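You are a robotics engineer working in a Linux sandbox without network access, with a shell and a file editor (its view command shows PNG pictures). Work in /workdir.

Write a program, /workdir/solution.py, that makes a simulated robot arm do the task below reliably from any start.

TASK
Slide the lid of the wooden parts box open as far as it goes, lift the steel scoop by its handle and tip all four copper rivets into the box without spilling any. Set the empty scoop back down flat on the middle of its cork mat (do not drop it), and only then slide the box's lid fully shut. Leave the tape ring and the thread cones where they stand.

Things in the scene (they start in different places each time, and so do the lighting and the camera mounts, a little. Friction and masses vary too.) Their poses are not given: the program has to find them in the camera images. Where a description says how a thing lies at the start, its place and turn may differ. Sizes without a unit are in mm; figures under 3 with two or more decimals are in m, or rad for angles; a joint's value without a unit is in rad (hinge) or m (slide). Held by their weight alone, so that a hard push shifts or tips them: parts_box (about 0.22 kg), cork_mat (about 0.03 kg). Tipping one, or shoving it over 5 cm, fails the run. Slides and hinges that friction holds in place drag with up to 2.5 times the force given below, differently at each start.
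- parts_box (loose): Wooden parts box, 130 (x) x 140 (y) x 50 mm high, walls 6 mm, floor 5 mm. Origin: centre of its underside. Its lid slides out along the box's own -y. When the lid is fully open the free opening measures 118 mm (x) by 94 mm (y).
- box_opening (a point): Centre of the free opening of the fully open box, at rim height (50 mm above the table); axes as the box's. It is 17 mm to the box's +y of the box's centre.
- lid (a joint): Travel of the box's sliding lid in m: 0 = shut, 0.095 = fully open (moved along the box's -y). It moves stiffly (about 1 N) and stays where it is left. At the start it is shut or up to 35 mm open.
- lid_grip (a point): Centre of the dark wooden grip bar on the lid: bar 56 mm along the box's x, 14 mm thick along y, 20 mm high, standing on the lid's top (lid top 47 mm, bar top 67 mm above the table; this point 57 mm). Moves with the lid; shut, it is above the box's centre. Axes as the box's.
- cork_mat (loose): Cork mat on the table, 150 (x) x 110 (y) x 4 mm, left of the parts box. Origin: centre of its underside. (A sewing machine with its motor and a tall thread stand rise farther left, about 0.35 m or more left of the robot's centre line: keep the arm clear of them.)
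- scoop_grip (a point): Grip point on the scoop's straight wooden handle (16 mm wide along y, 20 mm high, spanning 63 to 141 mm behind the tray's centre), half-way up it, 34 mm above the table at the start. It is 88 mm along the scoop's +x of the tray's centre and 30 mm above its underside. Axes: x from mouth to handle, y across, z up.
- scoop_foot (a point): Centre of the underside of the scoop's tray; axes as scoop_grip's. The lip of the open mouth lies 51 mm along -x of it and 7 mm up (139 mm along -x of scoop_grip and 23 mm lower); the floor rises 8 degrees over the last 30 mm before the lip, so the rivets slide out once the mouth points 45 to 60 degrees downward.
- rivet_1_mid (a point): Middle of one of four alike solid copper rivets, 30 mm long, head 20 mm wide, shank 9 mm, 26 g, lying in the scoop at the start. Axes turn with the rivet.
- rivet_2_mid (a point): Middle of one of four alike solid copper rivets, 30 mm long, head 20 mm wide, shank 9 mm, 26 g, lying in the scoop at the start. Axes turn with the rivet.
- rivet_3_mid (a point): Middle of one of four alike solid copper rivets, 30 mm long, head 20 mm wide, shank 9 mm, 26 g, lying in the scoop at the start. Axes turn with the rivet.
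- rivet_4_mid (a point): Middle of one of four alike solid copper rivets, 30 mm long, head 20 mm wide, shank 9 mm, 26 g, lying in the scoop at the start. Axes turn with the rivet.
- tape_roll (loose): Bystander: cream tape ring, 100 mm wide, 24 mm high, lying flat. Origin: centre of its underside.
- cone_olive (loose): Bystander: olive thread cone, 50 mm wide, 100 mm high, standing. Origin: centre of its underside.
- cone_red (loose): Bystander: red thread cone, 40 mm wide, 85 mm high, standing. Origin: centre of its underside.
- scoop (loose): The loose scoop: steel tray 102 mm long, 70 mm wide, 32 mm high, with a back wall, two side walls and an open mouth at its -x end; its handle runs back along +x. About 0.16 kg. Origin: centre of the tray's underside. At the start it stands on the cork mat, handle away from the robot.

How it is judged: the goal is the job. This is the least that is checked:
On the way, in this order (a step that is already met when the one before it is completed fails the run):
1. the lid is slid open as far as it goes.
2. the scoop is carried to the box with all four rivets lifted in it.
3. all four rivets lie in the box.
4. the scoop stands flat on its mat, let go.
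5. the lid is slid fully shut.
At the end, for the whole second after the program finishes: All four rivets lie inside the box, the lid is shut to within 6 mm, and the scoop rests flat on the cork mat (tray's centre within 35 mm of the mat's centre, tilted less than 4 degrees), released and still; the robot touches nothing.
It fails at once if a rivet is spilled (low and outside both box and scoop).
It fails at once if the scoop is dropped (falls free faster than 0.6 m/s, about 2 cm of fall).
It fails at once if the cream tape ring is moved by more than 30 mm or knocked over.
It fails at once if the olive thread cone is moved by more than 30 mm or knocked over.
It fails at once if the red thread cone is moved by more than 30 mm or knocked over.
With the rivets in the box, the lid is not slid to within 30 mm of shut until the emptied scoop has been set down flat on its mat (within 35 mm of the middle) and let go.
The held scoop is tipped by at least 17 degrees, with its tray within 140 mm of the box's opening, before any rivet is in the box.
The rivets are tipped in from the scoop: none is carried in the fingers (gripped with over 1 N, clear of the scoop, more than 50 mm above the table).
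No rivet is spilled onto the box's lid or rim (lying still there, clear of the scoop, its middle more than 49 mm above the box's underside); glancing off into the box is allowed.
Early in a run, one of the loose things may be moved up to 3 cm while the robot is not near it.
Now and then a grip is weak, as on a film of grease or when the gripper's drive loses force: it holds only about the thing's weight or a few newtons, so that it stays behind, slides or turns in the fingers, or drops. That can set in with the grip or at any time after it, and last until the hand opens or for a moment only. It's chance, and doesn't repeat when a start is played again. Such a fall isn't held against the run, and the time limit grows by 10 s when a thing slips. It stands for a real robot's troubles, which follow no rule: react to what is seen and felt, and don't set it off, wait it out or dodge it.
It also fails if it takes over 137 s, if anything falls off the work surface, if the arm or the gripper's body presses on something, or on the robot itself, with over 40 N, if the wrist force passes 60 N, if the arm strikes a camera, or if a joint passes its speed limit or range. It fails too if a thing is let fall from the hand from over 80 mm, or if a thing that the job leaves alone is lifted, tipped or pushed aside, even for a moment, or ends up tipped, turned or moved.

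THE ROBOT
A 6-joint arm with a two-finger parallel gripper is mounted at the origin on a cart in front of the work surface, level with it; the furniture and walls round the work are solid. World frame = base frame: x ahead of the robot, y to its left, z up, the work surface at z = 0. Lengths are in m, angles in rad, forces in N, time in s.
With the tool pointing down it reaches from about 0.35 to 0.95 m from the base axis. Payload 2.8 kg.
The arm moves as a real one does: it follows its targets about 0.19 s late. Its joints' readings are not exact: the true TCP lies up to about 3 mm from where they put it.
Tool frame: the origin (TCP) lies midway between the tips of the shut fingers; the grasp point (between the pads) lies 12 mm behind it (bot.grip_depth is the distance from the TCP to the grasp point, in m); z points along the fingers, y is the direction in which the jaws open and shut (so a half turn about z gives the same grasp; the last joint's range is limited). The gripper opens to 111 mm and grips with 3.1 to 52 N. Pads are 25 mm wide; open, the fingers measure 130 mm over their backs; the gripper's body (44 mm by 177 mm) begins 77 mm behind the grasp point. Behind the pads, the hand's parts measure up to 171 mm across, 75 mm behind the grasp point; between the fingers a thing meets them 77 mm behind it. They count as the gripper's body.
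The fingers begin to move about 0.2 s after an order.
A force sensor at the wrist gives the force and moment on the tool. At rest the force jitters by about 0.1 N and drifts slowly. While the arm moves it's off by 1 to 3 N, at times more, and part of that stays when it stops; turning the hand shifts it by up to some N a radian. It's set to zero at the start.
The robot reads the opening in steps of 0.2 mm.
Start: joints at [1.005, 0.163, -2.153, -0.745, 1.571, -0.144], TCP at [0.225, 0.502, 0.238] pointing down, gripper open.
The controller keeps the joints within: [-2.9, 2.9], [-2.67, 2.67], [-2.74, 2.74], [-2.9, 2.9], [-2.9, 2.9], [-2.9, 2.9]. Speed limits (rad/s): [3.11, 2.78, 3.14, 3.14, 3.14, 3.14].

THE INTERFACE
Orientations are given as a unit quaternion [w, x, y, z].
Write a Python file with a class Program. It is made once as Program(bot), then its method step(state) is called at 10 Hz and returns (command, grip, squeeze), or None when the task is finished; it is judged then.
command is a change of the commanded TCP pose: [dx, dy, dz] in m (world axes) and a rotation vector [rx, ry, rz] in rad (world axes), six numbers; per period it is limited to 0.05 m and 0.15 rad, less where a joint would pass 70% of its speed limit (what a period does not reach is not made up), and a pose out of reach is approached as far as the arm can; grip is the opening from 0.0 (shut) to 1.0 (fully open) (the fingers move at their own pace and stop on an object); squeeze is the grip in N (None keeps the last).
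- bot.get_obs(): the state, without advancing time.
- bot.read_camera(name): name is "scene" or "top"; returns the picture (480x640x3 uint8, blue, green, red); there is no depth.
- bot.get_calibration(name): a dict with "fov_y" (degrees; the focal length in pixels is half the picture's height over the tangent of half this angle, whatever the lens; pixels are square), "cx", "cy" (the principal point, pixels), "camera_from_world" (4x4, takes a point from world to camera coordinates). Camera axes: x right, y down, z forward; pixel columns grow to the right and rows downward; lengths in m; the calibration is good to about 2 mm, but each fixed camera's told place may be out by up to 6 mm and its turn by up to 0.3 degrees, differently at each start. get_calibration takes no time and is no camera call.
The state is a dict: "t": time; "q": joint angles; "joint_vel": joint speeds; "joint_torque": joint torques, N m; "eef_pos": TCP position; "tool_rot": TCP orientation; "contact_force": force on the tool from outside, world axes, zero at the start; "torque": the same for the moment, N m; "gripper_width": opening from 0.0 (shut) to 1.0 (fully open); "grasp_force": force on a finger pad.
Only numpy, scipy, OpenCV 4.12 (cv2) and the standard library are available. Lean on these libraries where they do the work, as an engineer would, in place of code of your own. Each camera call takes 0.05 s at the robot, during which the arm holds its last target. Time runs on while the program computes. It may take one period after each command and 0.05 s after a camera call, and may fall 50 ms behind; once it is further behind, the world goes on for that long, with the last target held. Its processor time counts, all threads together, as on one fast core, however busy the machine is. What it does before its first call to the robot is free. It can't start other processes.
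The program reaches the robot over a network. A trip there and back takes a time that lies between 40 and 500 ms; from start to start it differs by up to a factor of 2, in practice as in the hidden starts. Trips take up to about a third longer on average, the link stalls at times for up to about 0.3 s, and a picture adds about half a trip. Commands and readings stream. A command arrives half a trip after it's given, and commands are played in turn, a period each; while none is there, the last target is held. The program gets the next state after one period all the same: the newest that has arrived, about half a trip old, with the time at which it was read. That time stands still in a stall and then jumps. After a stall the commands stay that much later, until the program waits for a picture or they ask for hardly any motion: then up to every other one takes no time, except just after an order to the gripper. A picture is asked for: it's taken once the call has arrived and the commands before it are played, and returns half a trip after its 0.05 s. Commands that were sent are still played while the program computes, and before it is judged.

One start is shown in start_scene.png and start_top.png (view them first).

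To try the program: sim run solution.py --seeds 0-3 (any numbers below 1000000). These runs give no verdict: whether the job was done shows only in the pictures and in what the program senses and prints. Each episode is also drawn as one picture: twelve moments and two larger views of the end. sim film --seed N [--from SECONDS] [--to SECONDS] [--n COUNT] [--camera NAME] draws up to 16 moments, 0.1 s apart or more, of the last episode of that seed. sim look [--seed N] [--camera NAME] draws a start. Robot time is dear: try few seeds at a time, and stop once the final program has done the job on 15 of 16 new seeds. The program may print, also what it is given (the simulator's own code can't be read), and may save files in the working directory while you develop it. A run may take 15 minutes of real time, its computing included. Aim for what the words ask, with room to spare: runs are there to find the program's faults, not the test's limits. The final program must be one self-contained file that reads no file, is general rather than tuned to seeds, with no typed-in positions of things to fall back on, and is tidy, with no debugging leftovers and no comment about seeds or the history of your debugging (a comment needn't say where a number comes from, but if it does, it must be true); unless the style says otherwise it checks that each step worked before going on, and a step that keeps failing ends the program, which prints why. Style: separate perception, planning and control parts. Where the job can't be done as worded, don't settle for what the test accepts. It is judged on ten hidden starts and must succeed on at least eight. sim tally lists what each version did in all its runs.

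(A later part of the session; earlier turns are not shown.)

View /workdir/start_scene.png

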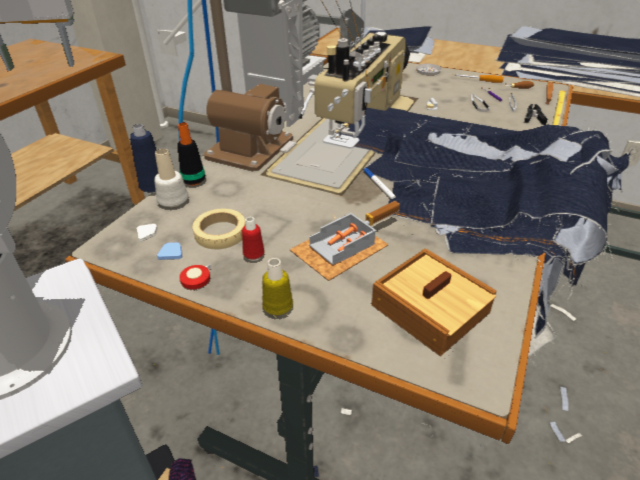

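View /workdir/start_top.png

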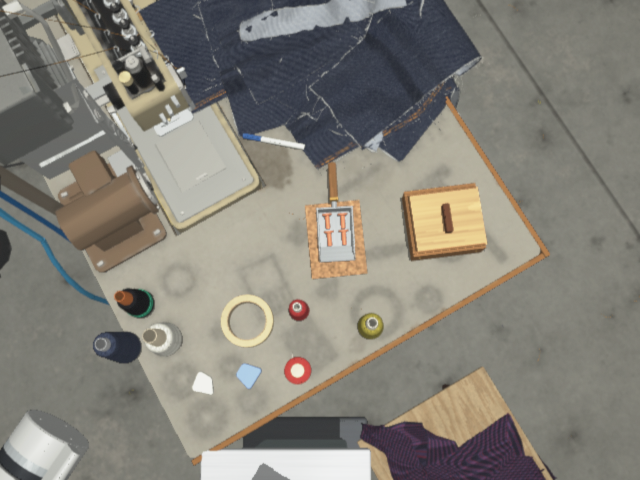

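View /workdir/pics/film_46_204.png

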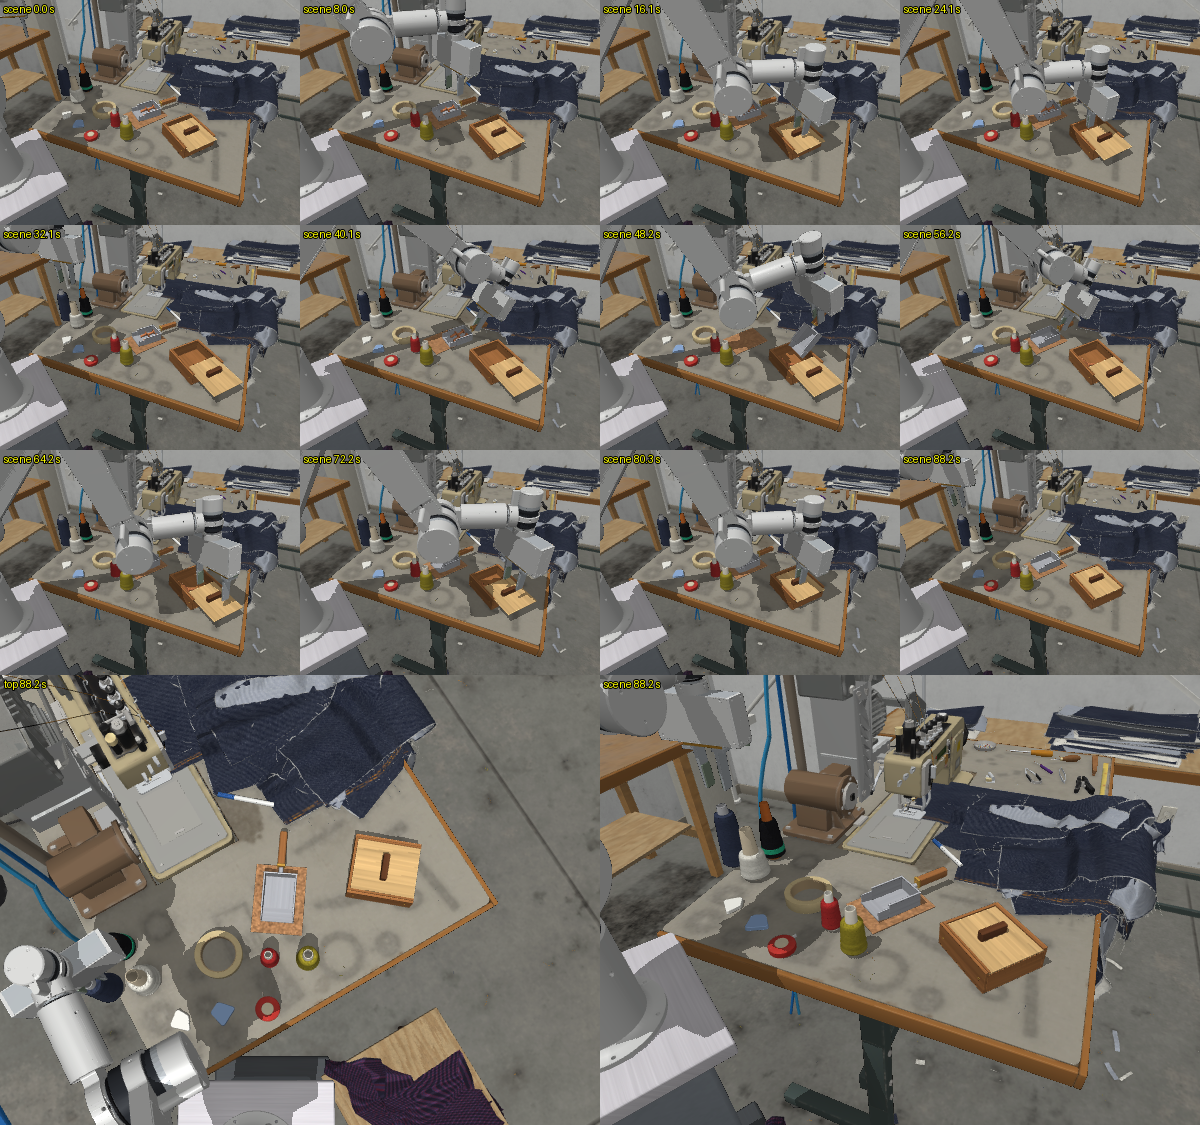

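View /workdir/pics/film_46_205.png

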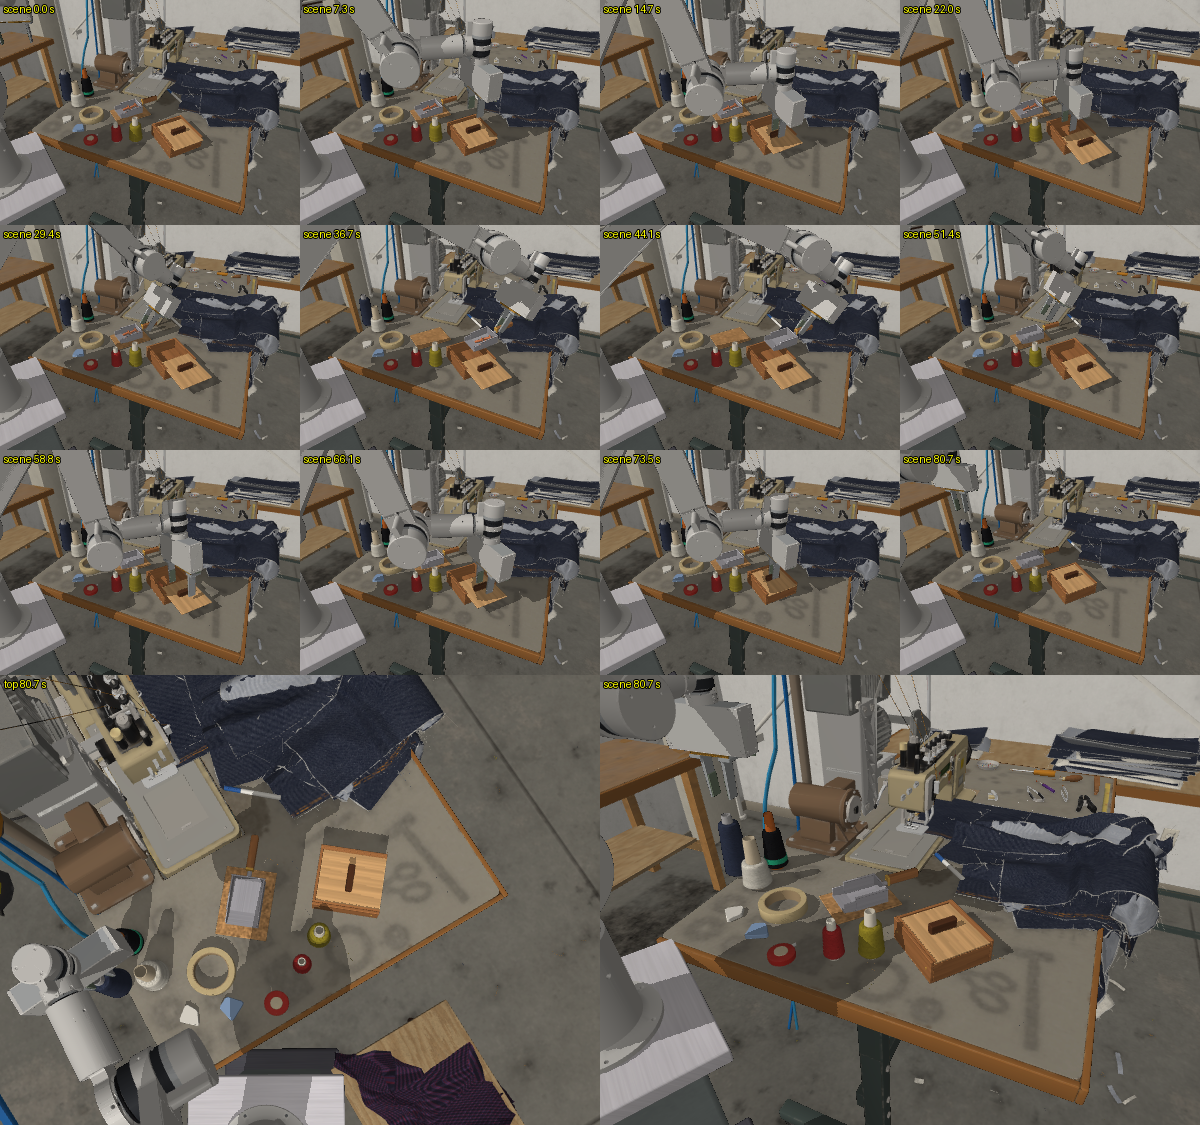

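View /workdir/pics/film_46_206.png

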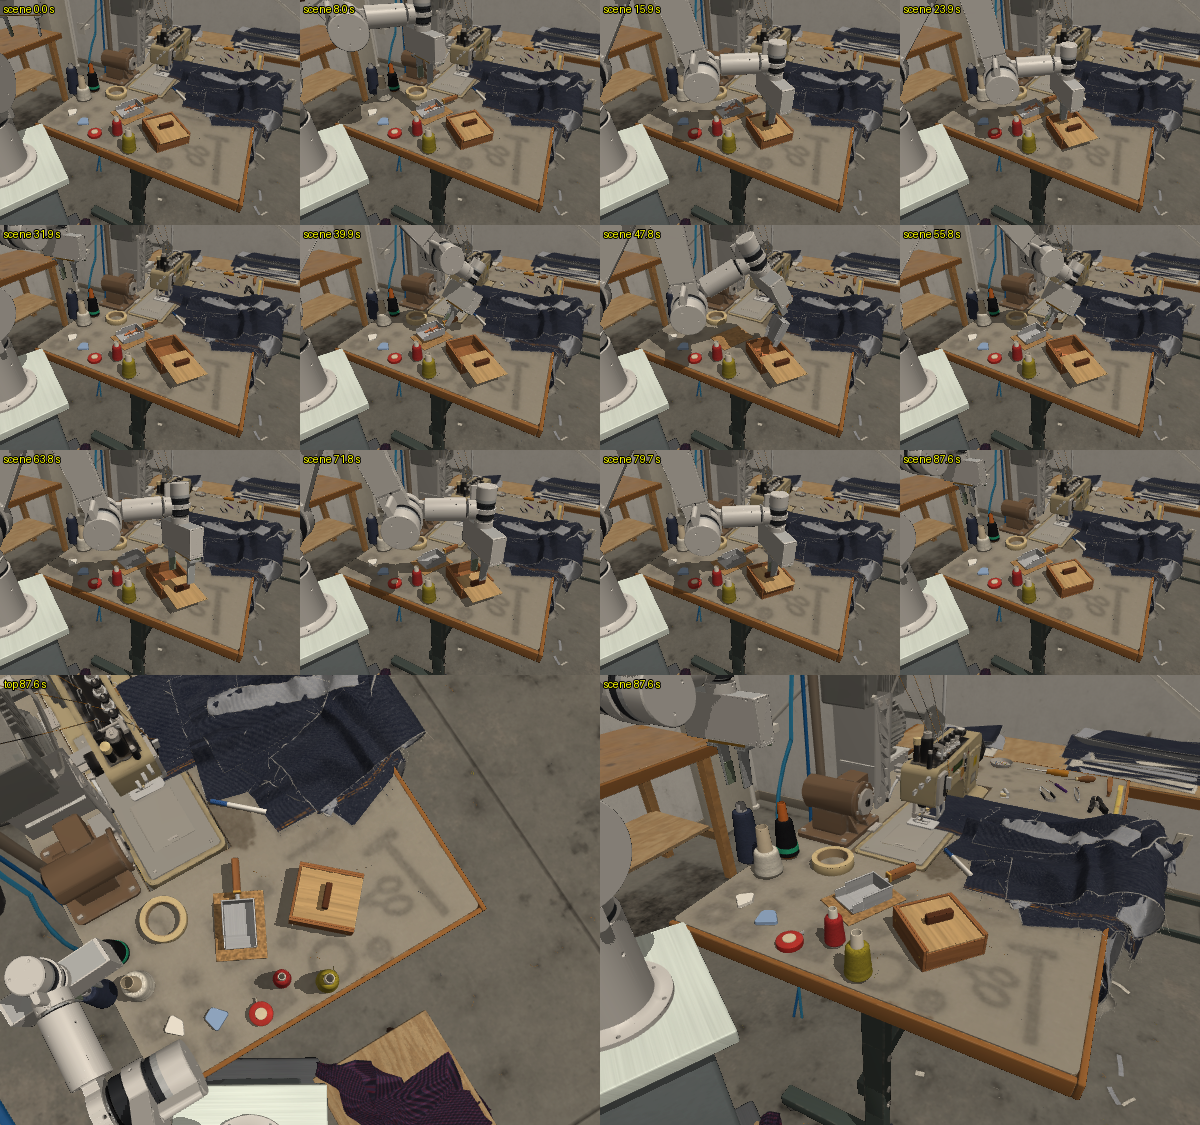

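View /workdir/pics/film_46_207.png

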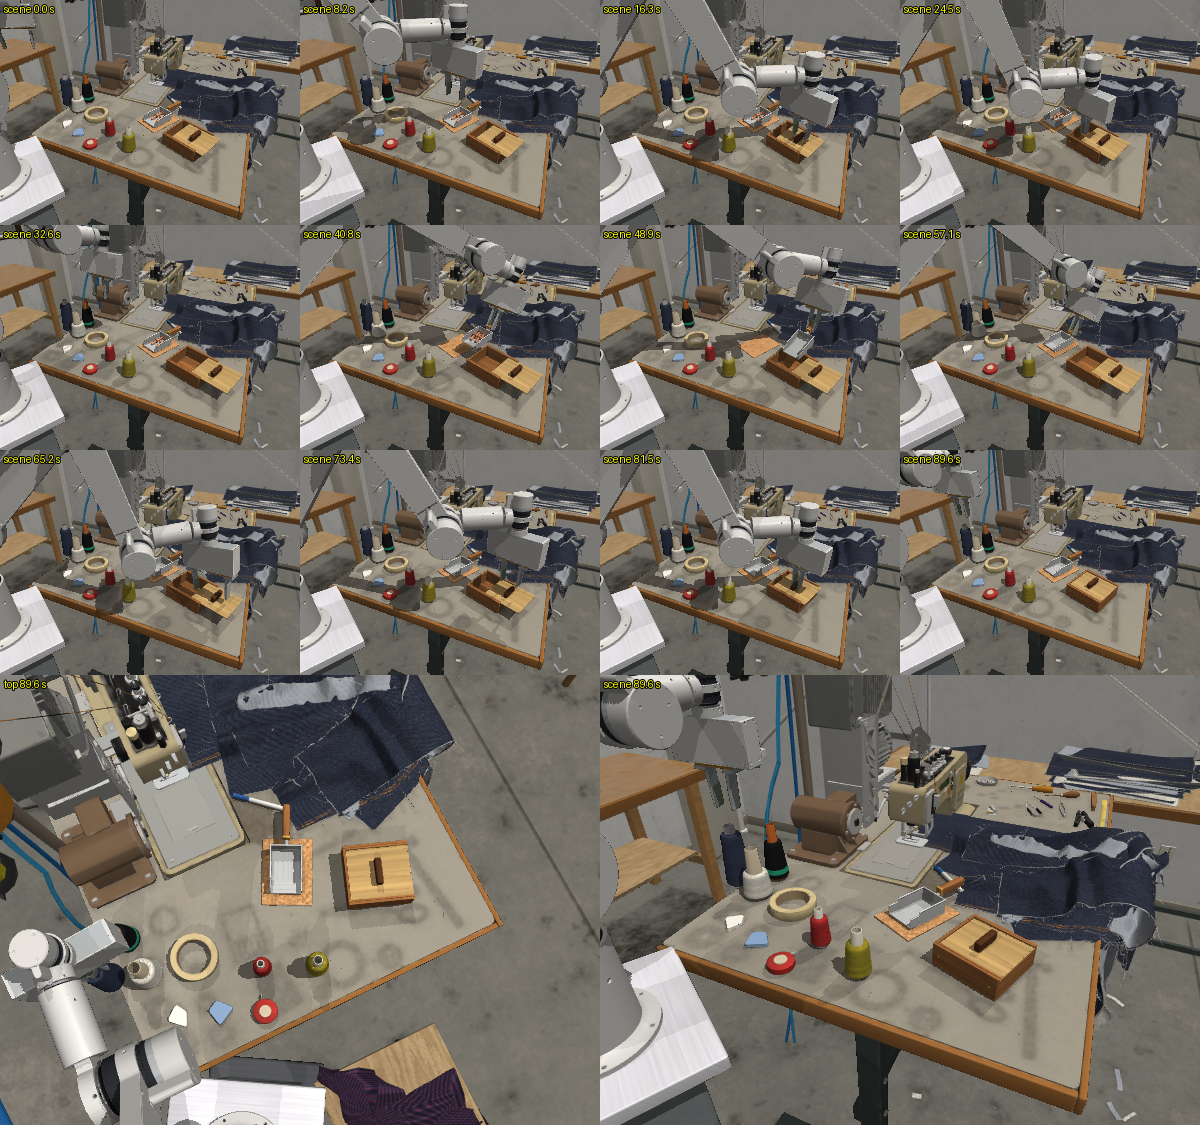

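```bash
cd /workdir && sim run solution.py --seeds 208-211
```

```text
seed 208: ran (90.54 s, 1.68 s of it while the program computed)
  peaks (forces smoothed over 0.04 s; joint_speed as a share of its limit): {'wrist_N': 26.42, 'joint_speed': 0.33}
  printed:
      6.3 s: something seems to have been moved
     88.3 s: done: the lid is -1.3 mm from shut, the empty scoop 3.3 mm from the mat's middle
seed 209: ran (95.7 s, 1.73 s of it while the program computed)
  peaks (forces smoothed over 0.04 s; joint_speed as a share of its limit): {'wrist_N': 26.88, 'joint_speed': 0.36}
  printed:
      6.8 s: something seems to have been moved
     93.2 s: done: the lid is -0.2 mm from shut, the empty scoop 0.6 mm from the mat's middle
seed 210: ran (94.37 s, 1.69 s of it while the program computed)
  peaks (forces smoothed over 0.04 s; joint_speed as a share of its limit): {'wrist_N': 25.59, 'joint_speed': 0.35}
  printed:
      6.8 s: something seems to have been moved
     91.9 s: done: the lid is -0.7 mm from shut, the empty scoop 1.0 mm from the mat's middle
seed 211: ran (90.23 s, 1.66 s of it while the program computed)
  peaks (forces smoothed over 0.04 s; joint_speed as a share of its limit): {'wrist_N': 24.76, 'joint_speed': 0.37}
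  printed:
      6.5 s: something seems to have been moved
     87.9 s: done: the lid is -0.7 mm from shut, the empty scoop 0.7 mm from the mat's middle
seed 208 drawn, picture: /workdir/pics/film_50_208.png
seed 209 drawn, picture: /workdir/pics/film_50_209.png
seed 210 drawn, picture: /workdir/pics/film_50_210.png
seed 211 drawn, picture: /workdir/pics/film_50_211.png
4 run
```

View /workdir/pics/film_50_208.png

View /workdir/pics/film_50_209.png

View /workdir/pics/film_50_210.png

View /workdir/pics/film_50_211.png

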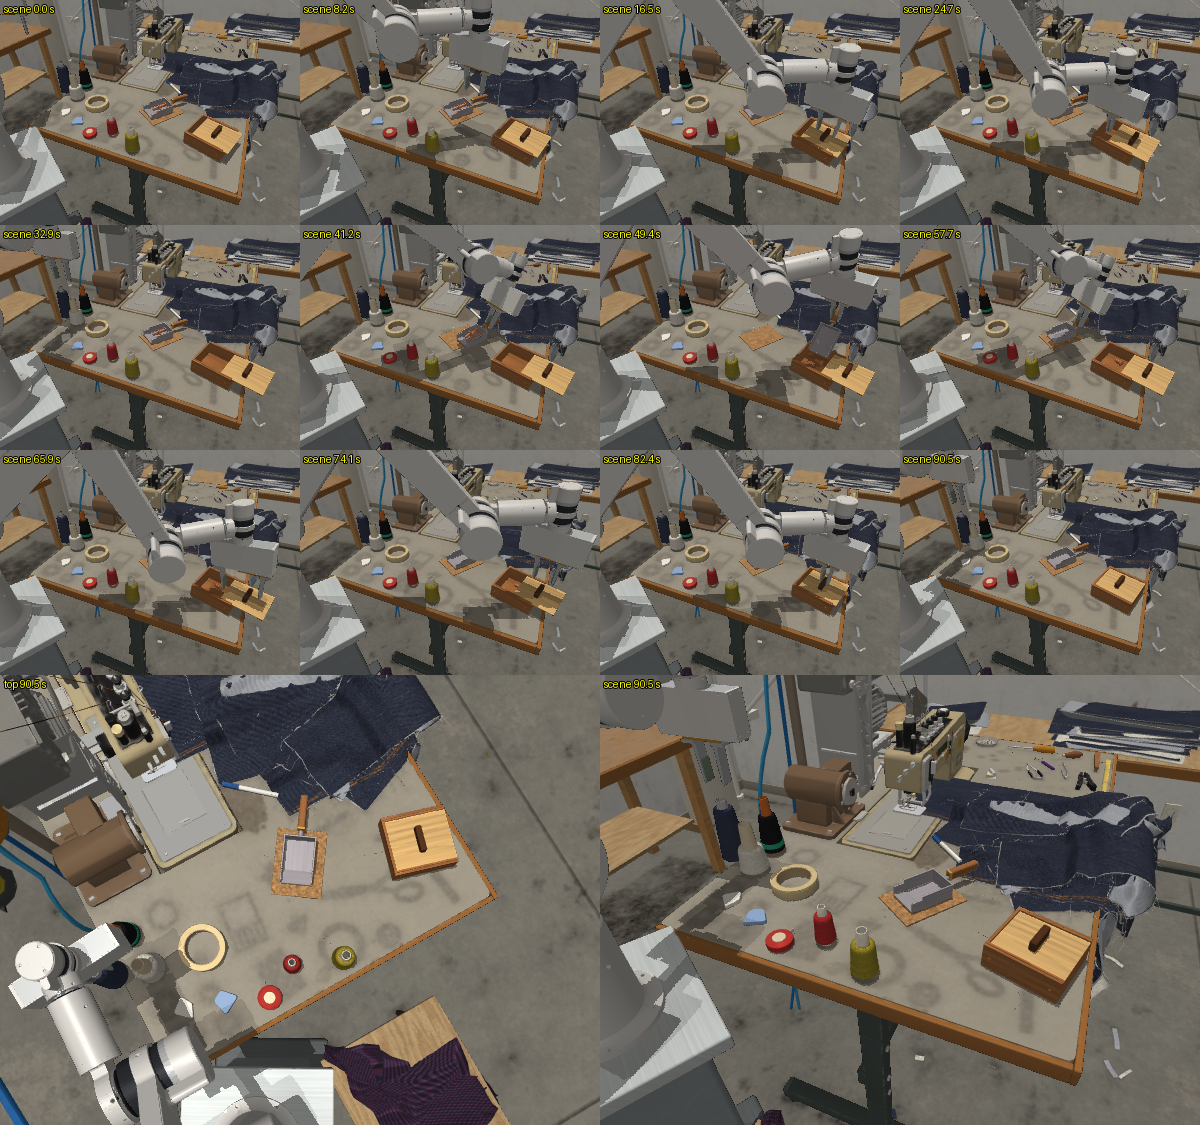

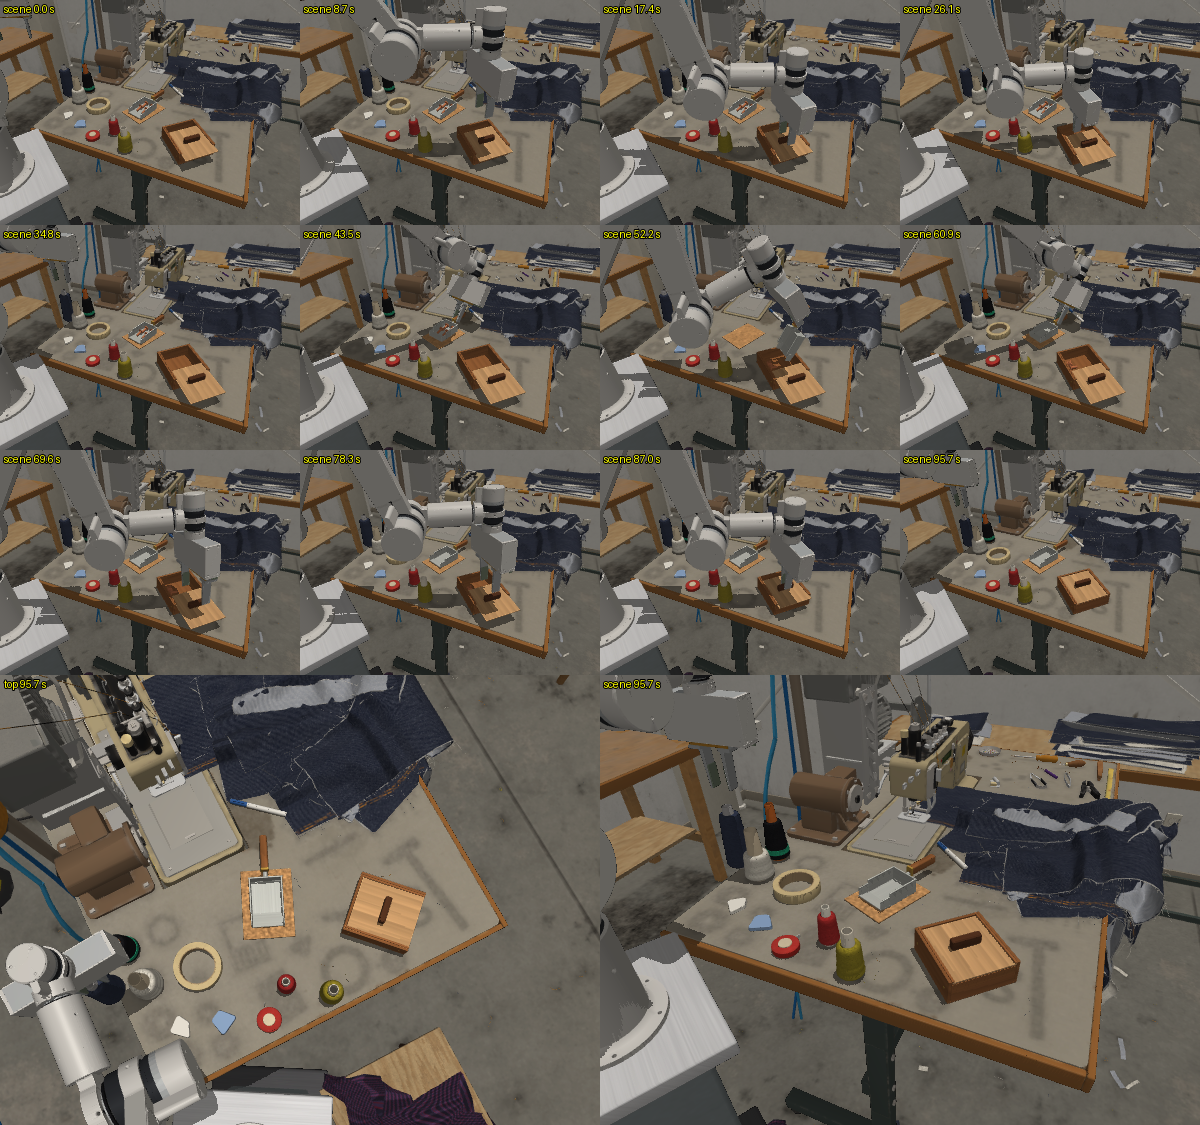

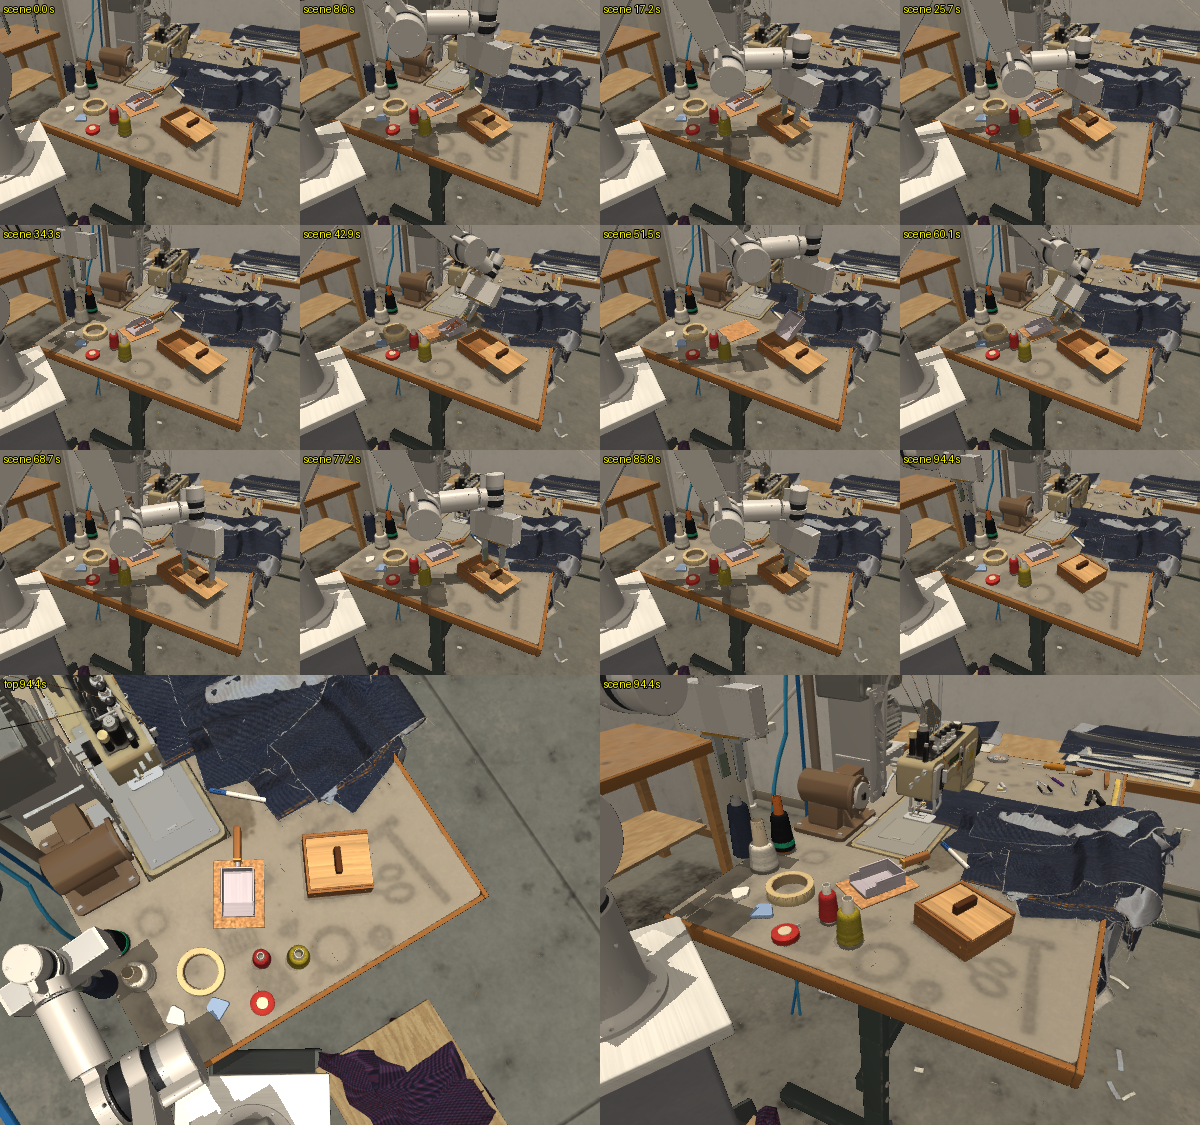

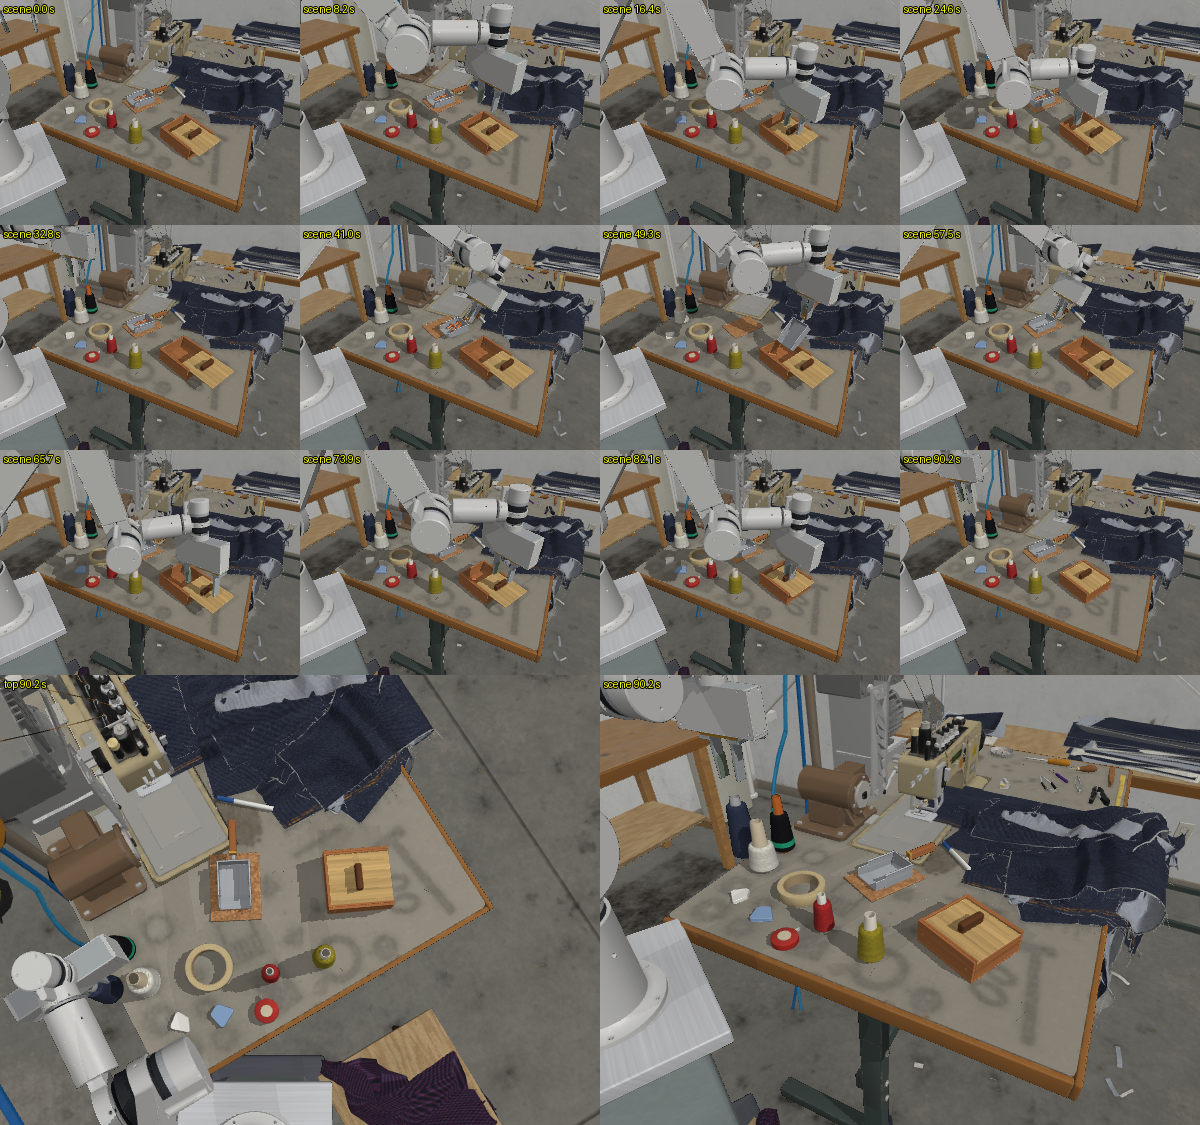

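```bash
cd /workdir && sim run solution.py --seeds 212-215
```

```text
seed 212: ran (95.4 s, 1.63 s of it while the program computed)
  peaks (forces smoothed over 0.04 s; joint_speed as a share of its limit): {'wrist_N': 26.5, 'joint_speed': 0.3}
  printed:
      6.9 s: something seems to have been moved
     92.9 s: done: the lid is -0.6 mm from shut, the empty scoop 1.5 mm from the mat's middle
seed 213: ran (85.93 s, 1.69 s of it while the program computed)
  peaks (forces smoothed over 0.04 s; joint_speed as a share of its limit): {'wrist_N': 26.15, 'joint_speed': 0.32}
  printed:
      5.9 s: something seems to have been moved
     83.8 s: done: the lid is -0.7 mm from shut, the empty scoop 1.3 mm from the mat's middle
seed 214: ran (90.58 s, 1.9 s of it while the program computed)
  peaks (forces smoothed over 0.04 s; joint_speed as a share of its limit): {'wrist_N': 22.67, 'joint_speed': 0.32}
  printed:
      5.8 s: something seems to have been moved
     32.3 s: something seems to have been moved
     88.4 s: done: the lid is -0.6 mm from shut, the empty scoop 2.0 mm from the mat's middle
seed 215: ran (88.68 s, 1.52 s of it while the program computed)
  peaks (forces smoothed over 0.04 s; joint_speed as a share of its limit): {'wrist_N': 25.88, 'joint_speed': 0.36}
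  printed:
     86.1 s: done: the lid is -0.9 mm from shut, the empty scoop 2.4 mm from the mat's middle
seed 212 drawn, picture: /workdir/pics/film_54_212.png
seed 213 drawn, picture: /workdir/pics/film_54_213.png
seed 214 drawn, picture: /workdir/pics/film_54_214.png
seed 215 drawn, picture: /workdir/pics/film_54_215.png
4 run
```

View /workdir/pics/film_54_212.png

View /workdir/pics/film_54_213.png

View /workdir/pics/film_54_214.png

View /workdir/pics/film_54_215.png

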